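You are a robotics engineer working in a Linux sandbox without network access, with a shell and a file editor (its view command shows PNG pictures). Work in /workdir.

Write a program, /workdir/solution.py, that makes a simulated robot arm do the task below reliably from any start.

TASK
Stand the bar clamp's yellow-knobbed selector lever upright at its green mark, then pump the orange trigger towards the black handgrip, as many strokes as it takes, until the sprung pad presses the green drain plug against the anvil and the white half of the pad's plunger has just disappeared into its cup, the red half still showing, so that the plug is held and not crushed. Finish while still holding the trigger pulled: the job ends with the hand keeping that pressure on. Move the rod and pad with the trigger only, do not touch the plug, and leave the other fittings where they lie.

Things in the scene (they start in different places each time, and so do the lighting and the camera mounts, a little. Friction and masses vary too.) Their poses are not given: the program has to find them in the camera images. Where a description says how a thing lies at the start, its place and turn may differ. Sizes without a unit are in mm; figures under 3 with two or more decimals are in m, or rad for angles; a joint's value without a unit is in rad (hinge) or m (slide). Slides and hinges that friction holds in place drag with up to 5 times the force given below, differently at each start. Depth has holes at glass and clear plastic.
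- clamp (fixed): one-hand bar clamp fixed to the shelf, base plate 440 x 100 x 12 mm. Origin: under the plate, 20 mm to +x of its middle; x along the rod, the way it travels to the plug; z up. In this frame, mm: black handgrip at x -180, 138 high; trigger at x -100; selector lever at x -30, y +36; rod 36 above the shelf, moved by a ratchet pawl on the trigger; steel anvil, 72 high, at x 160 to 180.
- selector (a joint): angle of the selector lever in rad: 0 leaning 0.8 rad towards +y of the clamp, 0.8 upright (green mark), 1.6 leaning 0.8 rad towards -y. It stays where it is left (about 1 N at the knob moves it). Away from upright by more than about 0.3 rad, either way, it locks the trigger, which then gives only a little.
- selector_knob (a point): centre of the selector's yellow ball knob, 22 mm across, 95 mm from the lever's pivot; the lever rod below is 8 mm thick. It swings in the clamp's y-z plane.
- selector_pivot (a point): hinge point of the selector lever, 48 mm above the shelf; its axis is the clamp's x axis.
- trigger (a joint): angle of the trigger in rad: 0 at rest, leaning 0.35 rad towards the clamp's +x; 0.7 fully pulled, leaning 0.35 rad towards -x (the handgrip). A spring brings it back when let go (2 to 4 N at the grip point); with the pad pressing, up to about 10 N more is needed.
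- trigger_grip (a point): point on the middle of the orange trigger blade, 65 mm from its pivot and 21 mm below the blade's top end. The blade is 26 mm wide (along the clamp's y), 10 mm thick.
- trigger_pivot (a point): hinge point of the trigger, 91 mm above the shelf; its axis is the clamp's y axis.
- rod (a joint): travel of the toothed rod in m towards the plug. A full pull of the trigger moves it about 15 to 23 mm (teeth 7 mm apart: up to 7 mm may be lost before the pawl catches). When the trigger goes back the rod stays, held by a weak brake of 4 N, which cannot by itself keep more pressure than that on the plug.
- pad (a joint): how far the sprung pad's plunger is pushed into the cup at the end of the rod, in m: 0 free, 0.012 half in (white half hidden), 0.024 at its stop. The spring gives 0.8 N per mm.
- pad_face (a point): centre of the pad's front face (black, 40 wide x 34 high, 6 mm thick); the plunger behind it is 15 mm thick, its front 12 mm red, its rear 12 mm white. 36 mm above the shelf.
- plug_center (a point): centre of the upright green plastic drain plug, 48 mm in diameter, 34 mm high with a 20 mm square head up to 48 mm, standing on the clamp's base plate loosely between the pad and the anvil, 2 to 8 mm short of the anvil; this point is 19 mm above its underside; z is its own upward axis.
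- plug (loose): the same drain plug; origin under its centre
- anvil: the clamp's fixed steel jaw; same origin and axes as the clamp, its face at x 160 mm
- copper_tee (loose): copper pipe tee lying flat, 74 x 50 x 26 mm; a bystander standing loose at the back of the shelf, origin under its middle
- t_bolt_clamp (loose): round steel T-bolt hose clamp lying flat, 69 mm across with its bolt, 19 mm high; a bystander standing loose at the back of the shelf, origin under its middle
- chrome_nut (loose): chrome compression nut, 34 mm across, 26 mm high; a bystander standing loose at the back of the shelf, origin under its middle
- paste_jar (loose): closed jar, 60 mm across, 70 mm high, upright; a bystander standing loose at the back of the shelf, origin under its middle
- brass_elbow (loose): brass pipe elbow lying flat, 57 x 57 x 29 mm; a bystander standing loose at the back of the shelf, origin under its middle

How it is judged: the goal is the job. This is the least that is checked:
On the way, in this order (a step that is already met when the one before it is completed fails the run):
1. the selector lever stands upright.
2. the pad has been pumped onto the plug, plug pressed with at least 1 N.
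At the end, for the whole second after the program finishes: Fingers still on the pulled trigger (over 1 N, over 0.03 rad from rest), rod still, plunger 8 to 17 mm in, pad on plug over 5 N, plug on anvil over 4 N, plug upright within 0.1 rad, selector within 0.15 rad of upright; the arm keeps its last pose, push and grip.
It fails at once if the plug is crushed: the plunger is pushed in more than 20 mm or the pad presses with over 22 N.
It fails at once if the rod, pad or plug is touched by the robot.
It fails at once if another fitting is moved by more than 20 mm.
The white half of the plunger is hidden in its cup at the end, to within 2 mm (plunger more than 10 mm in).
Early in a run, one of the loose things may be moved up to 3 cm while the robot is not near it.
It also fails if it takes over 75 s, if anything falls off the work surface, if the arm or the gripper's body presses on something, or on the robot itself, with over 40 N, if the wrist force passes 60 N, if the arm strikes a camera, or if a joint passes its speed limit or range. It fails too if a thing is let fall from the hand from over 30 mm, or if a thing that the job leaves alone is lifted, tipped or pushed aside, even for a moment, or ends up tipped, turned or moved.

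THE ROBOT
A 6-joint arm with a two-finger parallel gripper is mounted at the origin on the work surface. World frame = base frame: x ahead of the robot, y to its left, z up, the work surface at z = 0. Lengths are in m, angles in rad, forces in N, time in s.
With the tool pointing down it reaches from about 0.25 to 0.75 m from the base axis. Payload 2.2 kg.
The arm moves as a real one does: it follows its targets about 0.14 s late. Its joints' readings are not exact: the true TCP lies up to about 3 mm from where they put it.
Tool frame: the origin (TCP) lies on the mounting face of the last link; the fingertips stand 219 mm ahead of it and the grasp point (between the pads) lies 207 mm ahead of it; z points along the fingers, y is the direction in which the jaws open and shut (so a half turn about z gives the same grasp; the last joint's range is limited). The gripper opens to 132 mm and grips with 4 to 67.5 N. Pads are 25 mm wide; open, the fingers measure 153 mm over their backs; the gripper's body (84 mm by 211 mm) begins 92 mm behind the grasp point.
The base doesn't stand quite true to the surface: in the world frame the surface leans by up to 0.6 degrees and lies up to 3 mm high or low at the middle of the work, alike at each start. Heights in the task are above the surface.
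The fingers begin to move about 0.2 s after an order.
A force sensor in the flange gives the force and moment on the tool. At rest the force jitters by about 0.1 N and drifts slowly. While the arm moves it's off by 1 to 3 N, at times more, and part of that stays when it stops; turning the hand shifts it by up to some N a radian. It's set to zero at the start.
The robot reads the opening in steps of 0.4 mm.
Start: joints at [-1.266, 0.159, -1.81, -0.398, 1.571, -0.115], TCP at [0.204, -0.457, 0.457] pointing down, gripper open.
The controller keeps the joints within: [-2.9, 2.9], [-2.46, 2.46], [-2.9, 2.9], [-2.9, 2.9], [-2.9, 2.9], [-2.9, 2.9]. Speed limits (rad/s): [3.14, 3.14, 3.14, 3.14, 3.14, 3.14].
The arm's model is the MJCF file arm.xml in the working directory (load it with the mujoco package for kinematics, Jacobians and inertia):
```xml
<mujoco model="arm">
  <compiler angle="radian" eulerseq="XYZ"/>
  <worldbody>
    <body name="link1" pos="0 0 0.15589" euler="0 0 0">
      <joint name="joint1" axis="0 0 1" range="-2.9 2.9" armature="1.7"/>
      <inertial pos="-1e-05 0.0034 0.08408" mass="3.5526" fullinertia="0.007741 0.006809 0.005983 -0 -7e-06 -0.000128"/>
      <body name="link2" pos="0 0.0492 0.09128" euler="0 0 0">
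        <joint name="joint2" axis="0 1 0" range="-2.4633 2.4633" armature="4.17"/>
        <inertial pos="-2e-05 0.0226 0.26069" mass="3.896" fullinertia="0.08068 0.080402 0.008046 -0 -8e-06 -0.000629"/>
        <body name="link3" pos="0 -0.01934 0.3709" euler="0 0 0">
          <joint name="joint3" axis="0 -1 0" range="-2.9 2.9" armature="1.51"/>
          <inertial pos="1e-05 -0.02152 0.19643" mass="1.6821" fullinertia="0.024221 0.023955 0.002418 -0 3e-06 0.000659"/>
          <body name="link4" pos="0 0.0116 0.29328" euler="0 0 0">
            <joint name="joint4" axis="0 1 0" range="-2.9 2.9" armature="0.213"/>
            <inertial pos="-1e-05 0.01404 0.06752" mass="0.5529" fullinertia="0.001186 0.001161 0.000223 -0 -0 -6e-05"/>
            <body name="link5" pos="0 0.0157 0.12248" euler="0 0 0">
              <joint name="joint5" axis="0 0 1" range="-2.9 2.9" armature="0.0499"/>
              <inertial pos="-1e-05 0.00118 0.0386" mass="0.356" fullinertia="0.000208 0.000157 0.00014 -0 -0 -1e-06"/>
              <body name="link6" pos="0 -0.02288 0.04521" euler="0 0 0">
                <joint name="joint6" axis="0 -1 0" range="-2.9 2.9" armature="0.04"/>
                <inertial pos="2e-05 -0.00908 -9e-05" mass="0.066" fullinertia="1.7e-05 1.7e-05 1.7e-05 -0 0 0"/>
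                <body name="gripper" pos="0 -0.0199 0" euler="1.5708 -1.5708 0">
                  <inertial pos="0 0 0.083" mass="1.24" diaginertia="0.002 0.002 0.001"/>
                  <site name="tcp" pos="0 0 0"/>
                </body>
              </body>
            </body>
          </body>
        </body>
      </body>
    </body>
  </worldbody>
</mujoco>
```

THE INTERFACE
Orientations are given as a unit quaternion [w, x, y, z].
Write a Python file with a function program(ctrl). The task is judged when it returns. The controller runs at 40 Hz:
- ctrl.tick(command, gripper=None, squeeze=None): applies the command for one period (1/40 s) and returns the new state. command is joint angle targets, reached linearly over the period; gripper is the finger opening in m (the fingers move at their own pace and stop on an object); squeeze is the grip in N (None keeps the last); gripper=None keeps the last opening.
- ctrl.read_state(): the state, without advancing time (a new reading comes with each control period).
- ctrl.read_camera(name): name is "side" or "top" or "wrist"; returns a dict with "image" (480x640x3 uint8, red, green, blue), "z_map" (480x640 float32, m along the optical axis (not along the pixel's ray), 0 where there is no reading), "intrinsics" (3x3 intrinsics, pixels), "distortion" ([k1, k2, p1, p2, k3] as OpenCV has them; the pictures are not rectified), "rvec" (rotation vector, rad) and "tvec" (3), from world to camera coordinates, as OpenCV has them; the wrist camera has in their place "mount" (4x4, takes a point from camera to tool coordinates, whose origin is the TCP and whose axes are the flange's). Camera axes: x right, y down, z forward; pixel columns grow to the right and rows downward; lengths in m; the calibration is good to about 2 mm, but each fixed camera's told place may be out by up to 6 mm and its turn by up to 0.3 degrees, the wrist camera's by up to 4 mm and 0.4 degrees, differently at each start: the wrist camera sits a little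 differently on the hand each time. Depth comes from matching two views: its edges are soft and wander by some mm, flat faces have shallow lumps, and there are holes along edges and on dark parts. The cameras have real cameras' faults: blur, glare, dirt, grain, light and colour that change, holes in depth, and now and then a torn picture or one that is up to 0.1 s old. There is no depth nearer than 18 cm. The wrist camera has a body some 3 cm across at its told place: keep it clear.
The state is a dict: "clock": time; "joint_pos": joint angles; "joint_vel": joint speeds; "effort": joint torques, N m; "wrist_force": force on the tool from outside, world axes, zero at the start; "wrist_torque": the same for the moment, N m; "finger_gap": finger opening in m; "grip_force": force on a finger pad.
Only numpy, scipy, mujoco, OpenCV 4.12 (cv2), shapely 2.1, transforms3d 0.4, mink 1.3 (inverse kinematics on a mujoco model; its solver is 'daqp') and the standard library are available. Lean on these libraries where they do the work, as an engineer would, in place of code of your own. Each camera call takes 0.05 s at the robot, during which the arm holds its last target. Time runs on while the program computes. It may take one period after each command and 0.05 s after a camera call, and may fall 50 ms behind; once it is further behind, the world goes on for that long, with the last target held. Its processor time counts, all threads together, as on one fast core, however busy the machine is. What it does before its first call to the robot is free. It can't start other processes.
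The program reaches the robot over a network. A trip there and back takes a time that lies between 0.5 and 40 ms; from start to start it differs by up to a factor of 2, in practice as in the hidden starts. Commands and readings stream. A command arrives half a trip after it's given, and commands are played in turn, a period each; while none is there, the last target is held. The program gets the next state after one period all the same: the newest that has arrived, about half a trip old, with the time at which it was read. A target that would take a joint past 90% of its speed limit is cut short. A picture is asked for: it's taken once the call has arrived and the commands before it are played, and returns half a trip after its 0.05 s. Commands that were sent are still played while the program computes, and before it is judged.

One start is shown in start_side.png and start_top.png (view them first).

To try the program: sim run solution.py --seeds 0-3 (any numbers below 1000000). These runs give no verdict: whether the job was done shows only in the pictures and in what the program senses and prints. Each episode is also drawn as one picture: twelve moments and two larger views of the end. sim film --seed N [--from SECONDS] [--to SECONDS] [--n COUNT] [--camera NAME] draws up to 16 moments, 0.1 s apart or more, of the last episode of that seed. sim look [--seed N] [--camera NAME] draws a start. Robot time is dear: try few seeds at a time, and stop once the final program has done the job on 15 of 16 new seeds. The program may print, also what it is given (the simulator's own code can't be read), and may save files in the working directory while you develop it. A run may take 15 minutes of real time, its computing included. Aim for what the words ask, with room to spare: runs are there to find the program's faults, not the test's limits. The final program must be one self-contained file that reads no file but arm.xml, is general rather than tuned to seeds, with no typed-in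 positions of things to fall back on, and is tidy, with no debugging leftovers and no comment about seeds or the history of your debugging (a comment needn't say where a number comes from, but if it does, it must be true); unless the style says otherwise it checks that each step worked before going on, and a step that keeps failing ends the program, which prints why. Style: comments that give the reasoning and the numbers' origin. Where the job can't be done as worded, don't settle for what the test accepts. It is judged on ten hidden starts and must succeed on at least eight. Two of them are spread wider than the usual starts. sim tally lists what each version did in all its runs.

View /workdir/start_side.png

View /workdir/start_top.png

```bash
cd /workdir; ls -la; sim --help; sim run --help; sim look --help; sim film --help; nproc; python -V
```

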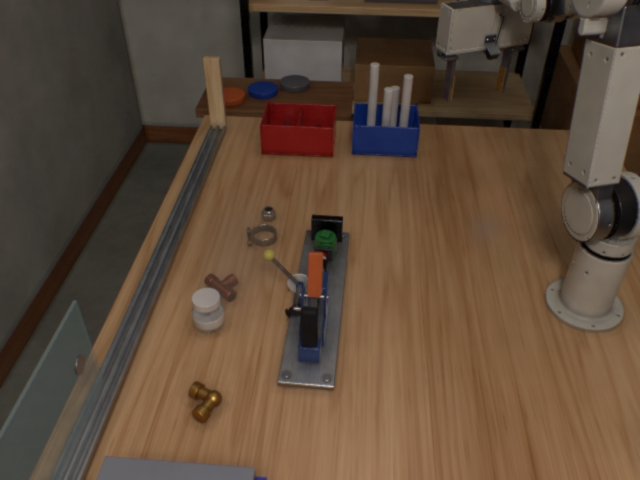

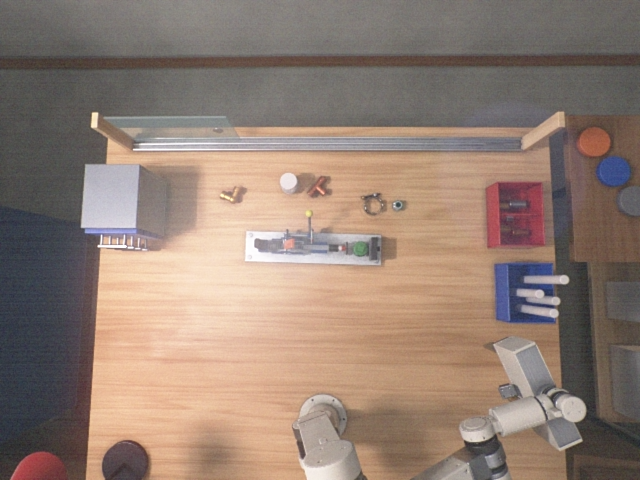

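```text
total 728
drwxr-xr-x  3 agent agent   4096 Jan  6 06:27 .
drwxr-xr-x 23 root  root    4096 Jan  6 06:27 ..
-rw-r--r--  1 agent agent   2054 Jan  1  1970 arm.xml
drwxr-xr-x  2 agent agent   4096 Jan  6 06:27 pics
-rw-r--r--  1 agent agent 297949 Jan  1  1970 start_side.png
-rw-r--r--  1 agent agent 428206 Jan  1  1970 start_top.png
usage: sim [-h] {run,look,film,tally} ...

positional arguments:
  {run,look,film,tally}

options:
  -h, --help            show this help message and exit
usage: sim run [-h] [--seeds SEEDS] [--film] program

positional arguments:
  program

options:
  -h, --help     show this help message and exit
  --seeds SEEDS
  --film
usage: sim look [-h] [--seed SEED] [--camera CAMERA]

options:
  -h, --help       show this help message and exit
  --seed SEED
  --camera CAMERA
usage: sim film [-h] [--seed SEED] [--from START] [--to STOP] [--n N]
                [--camera CAMERA]

options:
  -h, --help       show this help message and exit
  --seed SEED
  --from START
  --to STOP
  --n N
  --camera CAMERA
4
Python 3.13.15
```

```bash
cd /workdir; for s in 1 2 3; do sim look --seed $s; done; sim look --seed 1 --camera wrist; ls pics; sim tally
```

```text
picture: /workdir/pics/look_1.png
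picture: /workdir/pics/look_2.png
picture: /workdir/pics/look_3.png
picture: /workdir/pics/look_4.png
look_1.png
look_2.png
look_3.png
look_4.png
no runs yet
```

View /workdir/pics/look_1.png

View /workdir/pics/look_2.png

View /workdir/pics/look_3.png

View /workdir/pics/look_4.png

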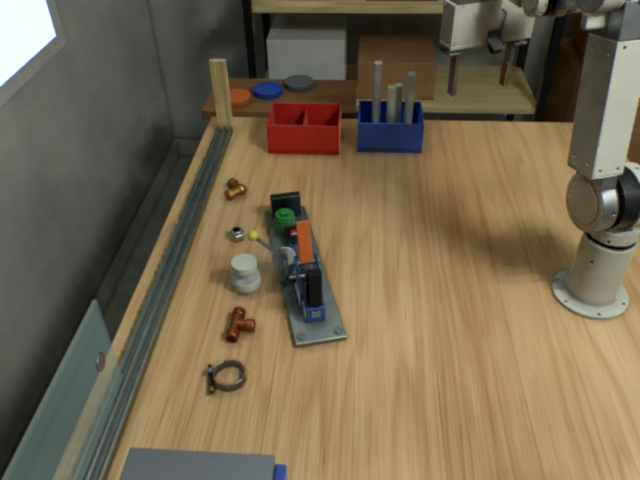

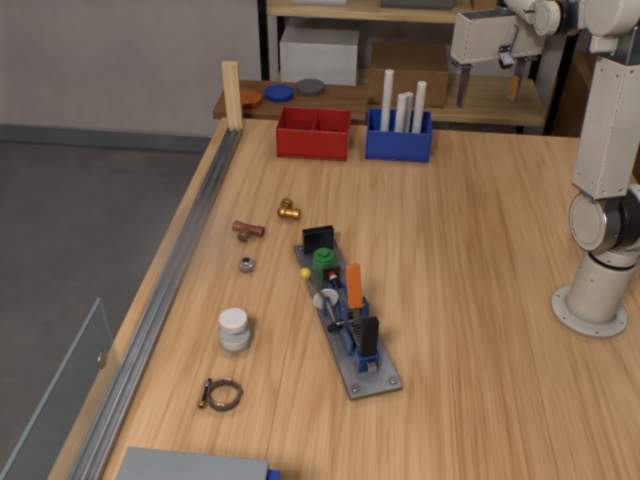

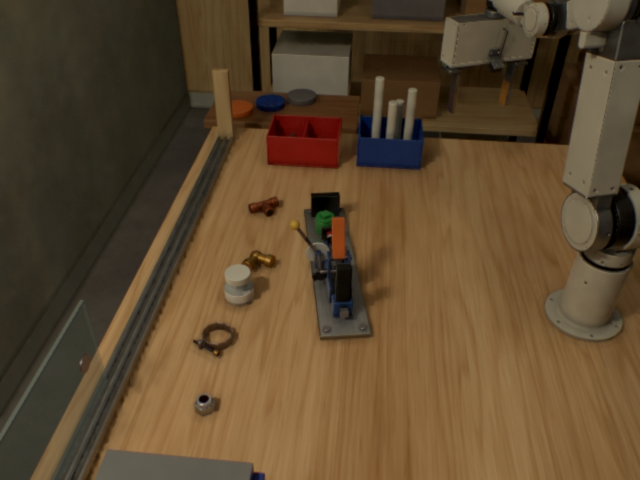

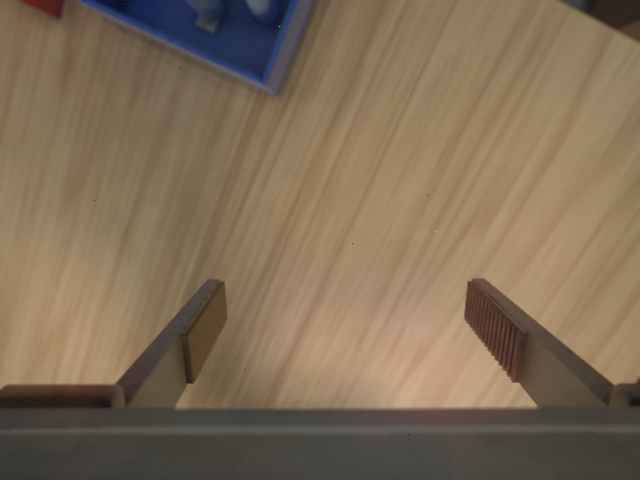

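```bash
cd /workdir; mkdir -p dev; cat > dev/grab.py <<'E'
import pickle, time, numpy as np
def program(ctrl):
    d={n:ctrl.read_camera(n) for n in ("top","side","wrist")}
    d['state']=ctrl.read_state()
    np.set_printoptions(precision=4,suppress=True)
    for n in ("top","side","wrist"):
        print(n,{k:v for k,v in d[n].items() if k not in('image','z_map')})
    print(d['state'])
    pickle.dump(d,open('/workdir/dev/grab_%d.pkl'%time.time_ns(),'wb'))
E
sim run dev/grab.py --seeds 0-1; ls dev pics
```

```text
seed 0: ran (1.5 s)
  peaks (forces smoothed over 0.04 s; joint_speed as a share of its limit): {'wrist_N': 0.02, 'joint_speed': 0.0}
  printed:
    top {'intrinsics': array([[391.81,   0.  , 319.48],
           [  0.  , 391.29, 238.18],
           [  0.  ,   0.  ,   1.  ]]), 'distortion': array([-0.0513,  0.063 , -0.0003,  0.0013, -0.0217]), 'rvec': array([ 2.1641, -2.1797,  0.1121]), 'tvec': array([-0.01 ,  0.575,  1.193])}
    side {'intrinsics': array([[608.2933,   0.    , 315.4467],
           [  0.    , 607.6533, 242.6467],
           [  0.    ,   0.    ,   1.    ]]), 'distortion': array([0., 0., 0., 0., 0.]), 'rvec': array([ 0.1605, -2.8069,  1.3503]), 'tvec': array([0.5607, 0.1373, 1.2345])}
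    wrist {'intrinsics': array([[386.78,   0.  , 323.41],
           [  0.  , 386.3 , 243.35],
           [  0.  ,   0.  ,   1.  ]]), 'distortion': array([-0.0549,  0.065 ,  0.0004,  0.0004, -0.0209]), 'mount': array([[ 0.0004, -0.9636, -0.2672,  0.0839],
           [ 1.    ,  0.0007, -0.0008, -0.0147],
           [ 0.001 , -0.2672,  0.9636,  0.0187],
           [ 0.    ,  0.    ,  0.    ,  1.    ]])}
    {'clock': 0.1917, 'joint_pos': array([-1.2656,  0.1595, -1.8106, -0.3971,  1.5708, -0.1146]), 'joint_vel': array([-0.0006, -0.0004, -0.0006,  0.0002,  0.0002, -0.    ]), 'effort': array([  0.0054, -15.7584,  11.8304,  -2.9428,  -0.0416,   0.0017]), 'wrist_force': array([ 0.0632,  0.0064, -0.012 ]), 'wrist_torque': array([-0.0114, -0.0076, -0.0048]), 'grip_force': 0.0, 'finger_gap': 0.13239599999999999}
seed 1: ran (1.47 s)
  peaks (forces smoothed over 0.04 s; joint_speed as a share of its limit): {'wrist_N': 0.02, 'joint_speed': 0.0}
  printed:
    top {'intrinsics': array([[391.81,   0.  , 319.48],
           [  0.  , 391.29, 238.18],
           [  0.  ,   0.  ,   1.  ]]), 'distortion': array([-0.0513,  0.063 , -0.0003,  0.0013, -0.0217]), 'rvec': array([ 2.143 , -2.1867,  0.1173]), 'tvec': array([0.0123, 0.571 , 1.2105])}
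    side {'intrinsics': array([[608.2933,   0.    , 315.4467],
           [  0.    , 607.6533, 242.6467],
           [  0.    ,   0.    ,   1.    ]]), 'distortion': array([0., 0., 0., 0., 0.]), 'rvec': array([ 0.0947, -2.8   ,  1.3328]), 'tvec': array([0.5632, 0.1056, 1.2572])}
    wrist {'intrinsics': array([[386.78,   0.  , 323.41],
           [  0.  , 386.3 , 243.35],
           [  0.  ,   0.  ,   1.  ]]), 'distortion': array([-0.0549,  0.065 ,  0.0004,  0.0004, -0.0209]), 'mount': array([[ 0.0004, -0.9636, -0.2672,  0.0839],
           [ 1.    ,  0.0007, -0.0008, -0.0147],
           [ 0.001 , -0.2672,  0.9636,  0.0187],
           [ 0.    ,  0.    ,  0.    ,  1.    ]])}
    {'clock': 0.175, 'joint_pos': array([-1.2656,  0.1595, -1.8106, -0.3971,  1.5708, -0.1146]), 'joint_vel': array([-0.0001, -0.0008, -0.0045, -0.0003,  0.0012, -0.0018]), 'effort': array([  0.1763, -15.7111,  11.7824,  -2.9399,  -0.0914,  -0.0794]), 'wrist_force': array([ 0.0305, -0.113 , -0.2163]), 'wrist_torque': array([-0.0024, -0.0114,  0.0095]), 'grip_force': 0.0, 'finger_gap': 0.13239599999999999}
2 run
dev:
grab.py
grab_1799216900242946418.pkl
grab_1799216901851609450.pkl

pics:
look_1.png
look_2.png
look_3.png
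look_4.png
```

```bash
cd /workdir; cat > dev/base.py <<'E'
import pickle, time
import cv2, mink, mujoco, numpy as np
from scipy.spatial.transform import Rotation
DT=1/40
class Arm:
    def __init__(s,ctrl):
        s.ctrl=ctrl
        s.model=mujoco.MjModel.from_xml_path('arm.xml')
        s.cfg=mink.Configuration(s.model)
        s.task=mink.FrameTask('tcp','site',1.0,0.5)
        s.lim=[mink.ConfigurationLimit(s.model)]
        if ctrl: s.state=ctrl.read_state(); s.q=np.array(s.state['joint_pos'])
    def fk(s,q):
        s.cfg.update(np.array(q)); return s.cfg.get_transform_frame_to_world('tcp','site').as_matrix()
    def ik(s,T,q):
        s.cfg.update(np.array(q)); s.task.set_target(mink.SE3.from_matrix(T))
        for i in range(100):
            if np.linalg.norm(s.task.compute_error(s.cfg))<2e-5: return s.cfg.q.copy()
            v=mink.solve_ik(s.cfg,[s.task],1.0,'daqp',damping=1e-6,limits=s.lim)
            v*=min(1,0.3/np.abs(v).max())
            s.cfg.integrate_inplace(v,1.0)
        raise RuntimeError('ik')
    def tick(s,q,**k):
        s.q=q; s.state=s.ctrl.tick(q,**k)
    def movej(s,q1,v=1.2,**k):
        q0=s.q; n=int(max(0.6,1.875*np.abs(q1-q0).max()/v)/DT)
        for i in range(1,n+1):
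            u=i/n; s.tick(q0+(q1-q0)*u**3*(10-15*u+6*u*u),**k)
    def wait(s,t,**k):
        for i in range(int(t/DT)): s.tick(s.q,**k)
def cam_pose(c,T=None):
    if 'mount' in c: return T@c['mount']
    M=np.eye(4); M[:3,:3]=cv2.Rodrigues(np.array(c['rvec']))[0]; M[:3,3]=c['tvec']; return np.linalg.inv(M)
def cloud(c,M):
    u,v=np.meshgrid(np.arange(640.),np.arange(480.))
    r=cv2.undistortPoints(np.stack([u,v],-1).reshape(-1,1,2),c['intrinsics'],c['distortion']).reshape(480,640,2)
    p=np.dstack([r,np.ones((480,640))])*c['z_map'][...,None]
    return p@M[:3,:3].T+M[:3,3]
def blobs(c,P,lo,hi,zr):
    hsv=cv2.cvtColor(c['image'],cv2.COLOR_RGB2HSV)
    m=(cv2.inRange(hsv,lo,hi)>0)&(c['z_map']>0)&(P[...,2]>zr[0])&(P[...,2]<zr[1])&(P[...,0]>0.25)&(P[...,0]<0.8)&(abs(P[...,1])<0.42)
    n,l,st,_=cv2.connectedComponentsWithStats(m.astype(np.uint8))
    return sorted([(st[i,4],np.median(P[l==i],0),np.median(hsv[l==i],0)) for i in range(1,n)],key=lambda b:-b[0])
E
cat > dev/t1.py <<'E'
exec(open('dev/base.py').read())
import glob
np.set_printoptions(precision=3,suppress=True)
for i,f in enumerate(sorted(glob.glob('dev/grab_*.pkl'))):
    d=pickle.load(open(f,'rb'))
    for n in('top','side'):
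        c=d[n];M=cam_pose(c);P=cloud(c,M);print(n,M[:3,3])
        print(' or',blobs(c,P,(3,110,60),(18,255,255),(.11,.2))[:2])
        print(' gr',blobs(c,P,(45,70,30),(85,255,255),(.02,.08))[:2])
        print(' ye',blobs(c,P,(21,90,60),(38,255,255),(.06,.2))[:2])
        if n=='top':
            h=cv2.applyColorMap(np.clip(P[...,2]/.18*255,0,255).astype(np.uint8),cv2.COLORMAP_JET);h[c['z_map']==0]=0
            cv2.imwrite(f'dev/top{i}.png',cv2.resize(np.vstack([c['image'][160:300,200:440,::-1],h[160:300,200:440]]),None,fx=4,fy=4,interpolation=cv2.INTER_CUBIC))
E
python dev/t1.py
```

View /workdir/dev/top0.png

```text
top [0.436 0.001 1.265]
 or [(np.int32(55), array([0.584, 0.025, 0.14 ]), array([  9., 140., 229.]))]
 gr [(np.int32(154), array([ 0.646, -0.169,  0.039]), array([ 66.,  93., 155.]))]
 ye [(np.int32(16), array([0.691, 0.003, 0.113]), array([ 28. , 108.5, 237. ]))]
side [0.488 0.947 0.879]
 or [(np.int32(298), array([0.588, 0.017, 0.136]), array([ 11., 187., 167.]))]
 gr [(np.int32(374), array([ 0.65 , -0.17 ,  0.041]), array([ 64. , 139. ,  87.5]))]
 ye [(np.int32(65), array([ 0.69 , -0.015,  0.11 ]), array([ 28., 145., 175.]))]
top [ 0.453 -0.009  1.244]
 or [(np.int32(67), array([ 0.491, -0.082,  0.143]), array([ 10., 149., 217.]))]
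 gr [(np.int32(132), array([ 0.473, -0.273,  0.051]), array([ 63.,  83., 136.]))]
 ye [(np.int32(34), array([ 0.564, -0.136,  0.119]), array([ 24., 125., 218.]))]
side [0.489 0.933 0.865]
 or [(np.int32(254), array([ 0.483, -0.083,  0.137]), array([ 11., 185., 190.]))]
 gr [(np.int32(204), array([ 0.456, -0.275,  0.04 ]), array([ 60., 124.,  95.]))]
 ye [(np.int32(31), array([ 0.558, -0.142,  0.119]), array([ 25., 158., 189.])), (np.int32(1), array([ 0.477, -0.251,  0.06 ]), array([ 38., 139.,  79.]))]
```

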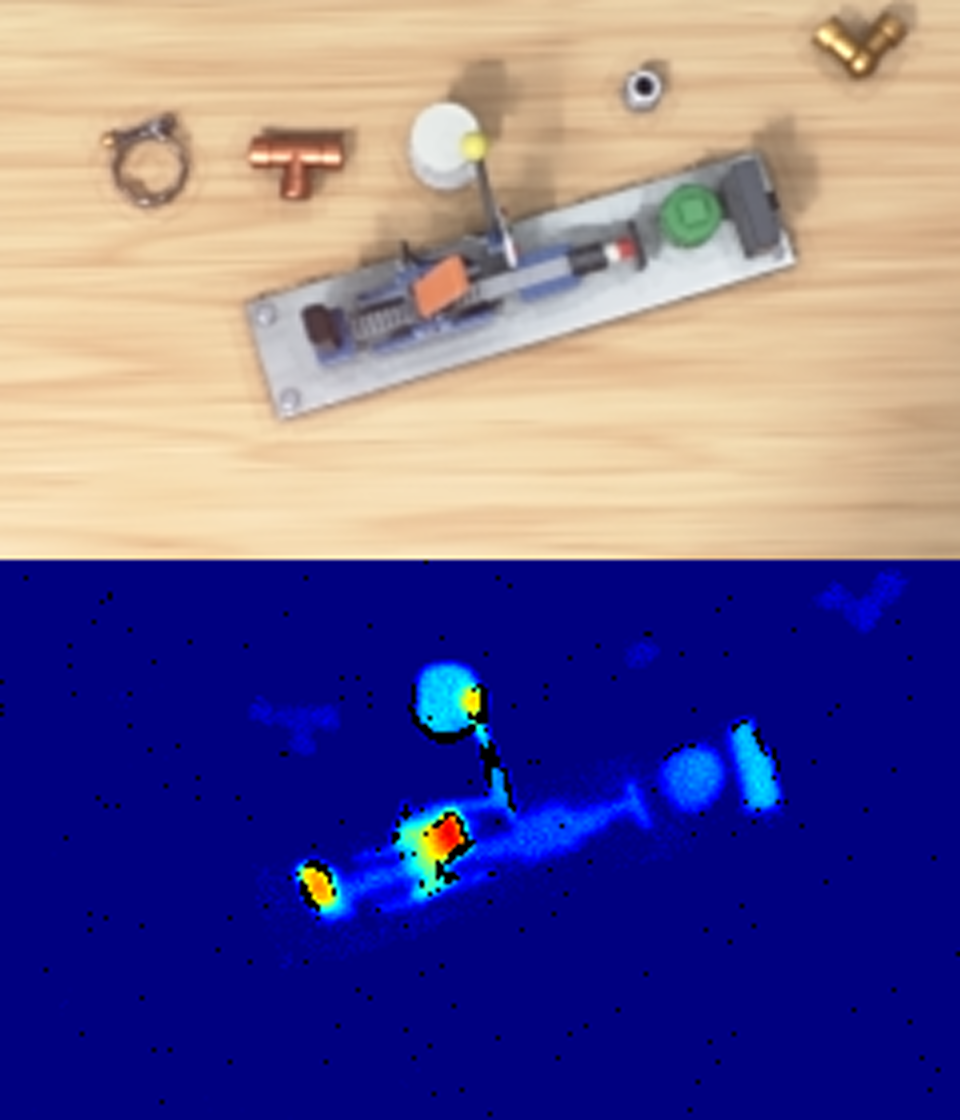

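```bash
cd /workdir; cat dev/base.py > dev/look.py; cat >> dev/look.py <<'E'
def program(ctrl):
    np.set_printoptions(precision=3,suppress=True)
    a=Arm(ctrl); print(a.fk(a.q))
    c=ctrl.read_camera('top');P=cloud(c,cam_pose(c))
    o=blobs(c,P,(3,110,60),(18,255,255),(.11,.2))[0][1]; g=blobs(c,P,(45,70,30),(85,255,255),(.02,.08))[0][1]
    x=g-o;x[2]=0;x/=np.linalg.norm(x);z=np.array([0,0,1.]);y=np.cross(z,x)
    C=np.eye(4);C[:3,:3]=np.c_[x,y,z];C[:3,3]=g-.131*x;C[2,3]=0
    out=[]
    def pose(tip,tx,tz):
        tz=np.array(tz,float);tz/=np.linalg.norm(tz);tx=np.array(tx,float);tx-=tz*(tx@tz);tx/=np.linalg.norm(tx)
        T=np.eye(4);T[:3,:3]=np.c_[tx,np.cross(tz,tx),tz];T[:3,3]=np.array(tip)-.219*tz;return C@T
    for i,(tip,tx,tz) in enumerate([((-.02,0,.24),(0,-1,0),(0,0,-1)),((-.02,0,.20),(0,-1,0),(0,0,-1)),((-.08,0,.20),(0,-1,0),(0,0,-1)),((-.05,0,.20),(1,0,0),(0,0,-1)),((-.07,0,.20),(1,0,0),(0.3,0,-1))]):
        q=a.ik(pose(tip,tx,tz),a.q);print(q)
        a.movej(q,gripper=0.0 if i>1 else .13);a.wait(1.0 if i==2 else .4)
        w=ctrl.read_camera('wrist');out.append(dict(w=w,T=a.fk(a.state['joint_pos']),C=C,side=ctrl.read_camera('side')))
        print(a.state['joint_pos']-q,a.state['wrist_force'])
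    pickle.dump(out,open('/workdir/dev/look_%d.pkl'%time.time_ns(),'wb'))
E
sim run dev/look.py --seeds 1
python - <<'E'
import pickle,glob,cv2,numpy as np
d=pickle.load(open(sorted(glob.glob('dev/look_*.pkl'))[-1],'rb'))
im=[x['w']['image'][...,::-1] for x in d]+[d[3]['side']['image'][...,::-1]]
cv2.imwrite('dev/v.png',np.vstack([np.hstack(im[i:i+2]) for i in (0,2,4)]))
E
```

View /workdir/dev/v.png

```text
seed 1: ran (13.26 s, 0.07 s of it while the program computed)
  peaks (forces smoothed over 0.04 s; joint_speed as a share of its limit): {'wrist_N': 1.67, 'joint_speed': 0.38}
  printed:
    [[ 0.408 -0.913 -0.001  0.204]
     [-0.913 -0.408  0.002 -0.457]
     [-0.002 -0.    -1.     0.456]
     [ 0.     0.     0.     1.   ]]
    [-0.137  0.415 -1.448 -0.293  1.571  2.694]
    [-0. -0. -0. -0. -0.  0.] [-11.436   2.004  -0.111]
    [-0.137  0.453 -1.535 -0.417  1.571  2.694]
    [0.    0.    0.001 0.    0.    0.   ] [-11.911   2.488   0.555]
    [-0.043  0.409 -1.605 -0.443  1.571  2.788]
    [ 0.001  0.     0.    -0.    -0.     0.   ] [-10.47    2.504  -0.121]
    [-0.091  0.429 -1.573 -0.431  1.571  1.17 ]
    [ 0. -0. -0. -0.  0.  0.] [0.079 0.349 0.436]
    [ 0.065  0.408 -1.696 -0.606  1.288  1.316]
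    [-0.003  0.002  0.002  0.001  0.    -0.001] [-1.352  0.685  1.735]
seed 1 drawn, picture: /workdir/pics/film_3_1.png
1 run
```

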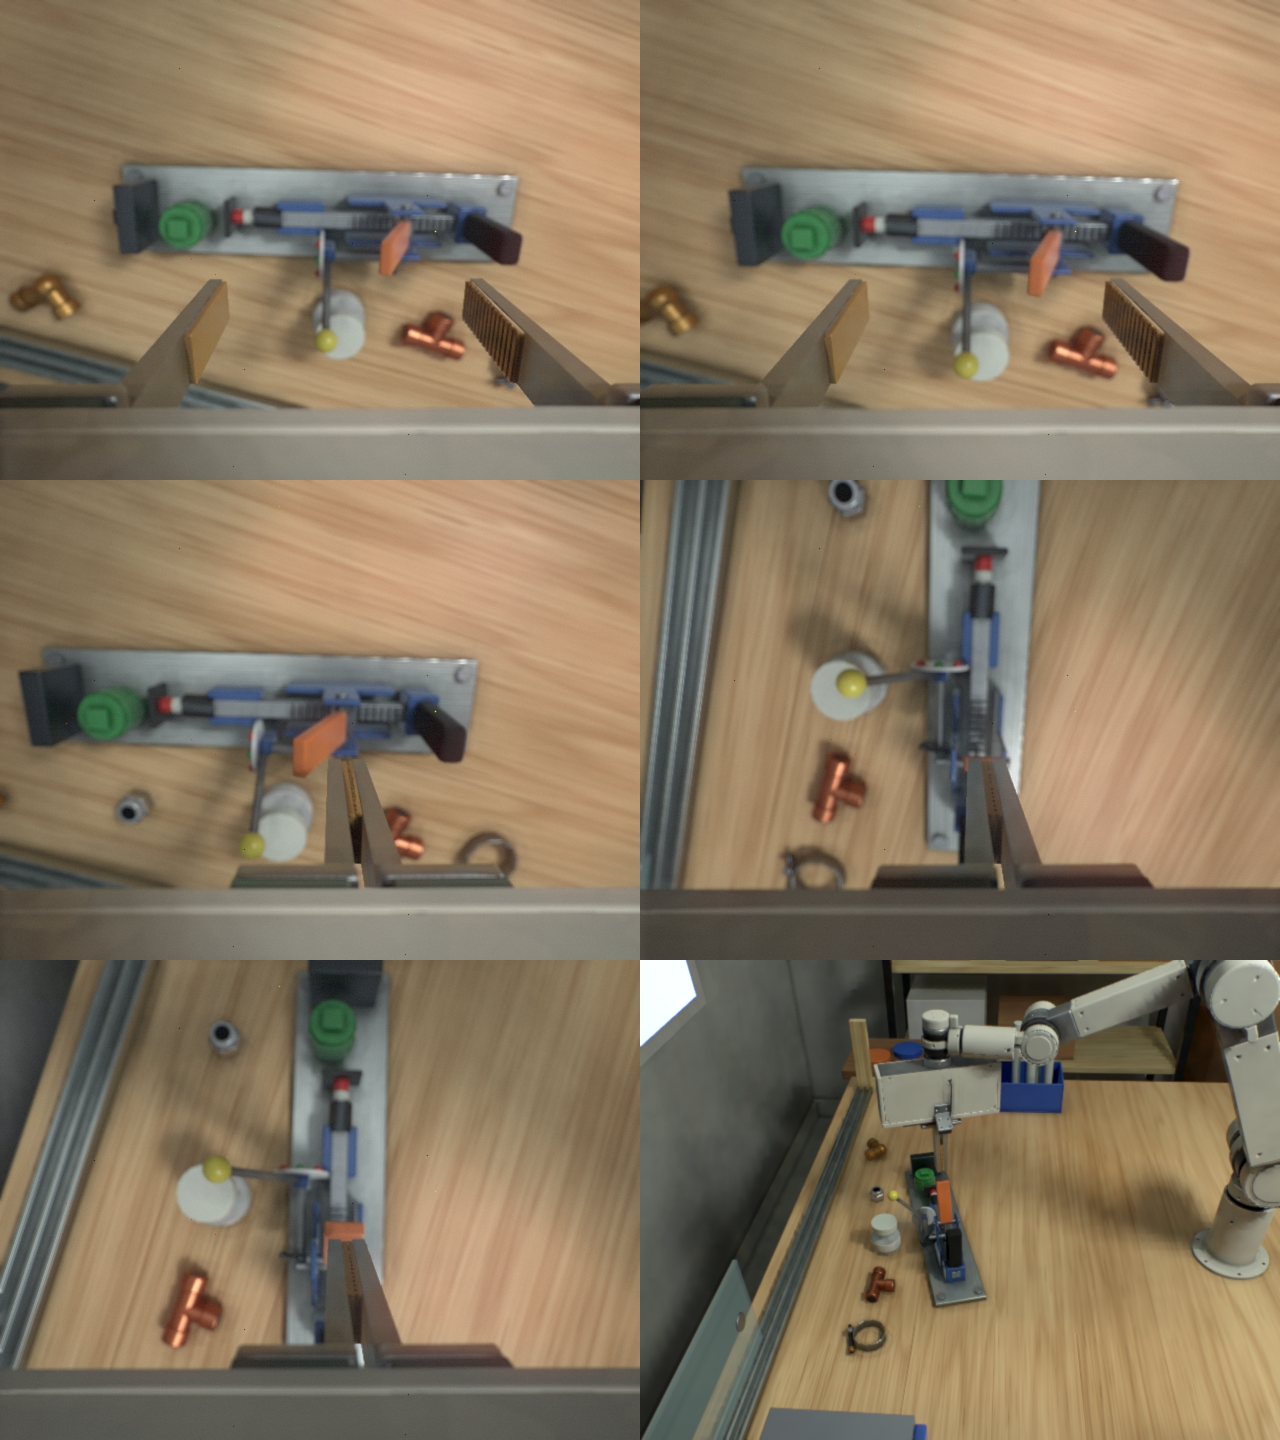

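```bash
cd /workdir; cat > dev/t2.py <<'E'
exec(open('dev/base.py').read())
import glob
np.set_printoptions(precision=4,suppress=True)
d=pickle.load(open(sorted(glob.glob('dev/look_*.pkl'))[-1],'rb'))
for i,x in enumerate(d):
    c=x['w'];M=cam_pose(c,x['T']);P=cloud(c,M);Ci=np.linalg.inv(x['C'])
    f=lambda b:[(n,(Ci@np.r_[p,1])[:3],h) for n,p,h in b[:2]]
    print(i,' or',f(blobs(c,P,(3,110,60),(18,255,255),(.11,.18))))
    print(' gr',f(blobs(c,P,(45,70,30),(85,255,255),(.02,.08))))
    print(' ye',f(blobs(c,P,(21,90,60),(38,255,255),(.06,.2))))
    if i==1:
        h=cv2.applyColorMap(np.clip((P[...,2]+.01)/.19*255,0,255).astype(np.uint8),cv2.COLORMAP_JET);h[c['z_map']==0]=0
        cv2.imwrite('dev/v.png',cv2.resize(np.vstack([c['image'][150:400,80:570,::-1],h[150:400,80:570]]),None,fx=3,fy=3,interpolation=cv2.INTER_CUBIC))
        t=P[20:150][c['z_map'][20:150]>0];print(t[:,2].mean(),t[:,2].std())
cv2.imwrite('dev/v2.png',np.hstack([cv2.resize(d[2]['w']['image'][185:265,120:240,::-1],None,fx=7,fy=7,interpolation=cv2.INTER_CUBIC),cv2.resize(d[3]['w']['image'][60:140,300:380,::-1],None,fx=7,fy=7,interpolation=cv2.INTER_CUBIC)]))
E
python dev/t2.py
```

View /workdir/dev/v.png

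View /workdir/dev/v2.png

```text
0  or [(np.int32(731), array([-0.0543, -0.0014,  0.1686]), array([ 10., 139., 167.]))]
 gr [(np.int32(1825), array([0.1385, 0.0024, 0.0531]), array([ 66., 118., 110.])), (np.int32(9), array([0.0025, 0.0401, 0.0622]), array([54., 76., 89.]))]
 ye [(np.int32(374), array([-0.0066,  0.0927,  0.1296]), array([ 28., 134., 157.]))]
1  or [(np.int32(933), array([-0.0543, -0.003 ,  0.17  ]), array([ 10., 145., 168.])), (np.int32(10), array([-0.0983,  0.01  ,  0.1661]), array([ 15. , 148. ,  96.5]))]
 gr [(np.int32(2287), array([0.1382, 0.0018, 0.0529]), array([ 67., 119., 110.])), (np.int32(13), array([0.002 , 0.0375, 0.0697]), array([56., 82., 88.]))]
 ye [(np.int32(484), array([-0.0062,  0.0921,  0.129 ]), array([ 28., 135., 152.]))]
0.0020034432784437296 0.0009300514280159437
2  or [(np.int32(1791), array([-0.06  , -0.0005,  0.1547]), array([ 10., 154., 170.])), (np.int32(11), array([-0.1182,  0.074 ,  0.155 ]), array([ 10., 124., 172.]))]
 gr [(np.int32(2552), array([0.1359, 0.0026, 0.0521]), array([ 67., 123.,  99.])), (np.int32(9), array([0.0021, 0.0364, 0.0723]), array([52., 73., 88.]))]
 ye [(np.int32(526), array([-0.0076,  0.0932,  0.1287]), array([ 28., 135., 137.]))]
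3  or [(np.int32(19), array([-0.0569,  0.0139,  0.17  ]), array([ 10., 117., 115.])), (np.int32(7), array([-0.0523,  0.0009,  0.1729]), array([ 10., 110., 115.]))]
 gr [(np.int32(1863), array([0.1279, 0.0061, 0.0522]), array([ 67., 106., 105.])), (np.int32(18), array([-0.0049,  0.0361,  0.0733]), array([66. , 82. , 85.5]))]
 ye [(np.int32(624), array([-0.0111,  0.0943,  0.1296]), array([ 28., 136., 160.]))]
4  or [(np.int32(595), array([-0.0576,  0.0022,  0.1717]), array([  9., 139., 153.]))]
 gr [(np.int32(2147), array([0.1308, 0.0063, 0.0505]), array([ 67., 116.,  88.])), (np.int32(10), array([-0.0045,  0.036 ,  0.0669]), array([66. , 78.5, 94. ]))]
 ye [(np.int32(568), array([-0.0136,  0.0944,  0.1282]), array([ 28. , 136. , 139.5]))]
```

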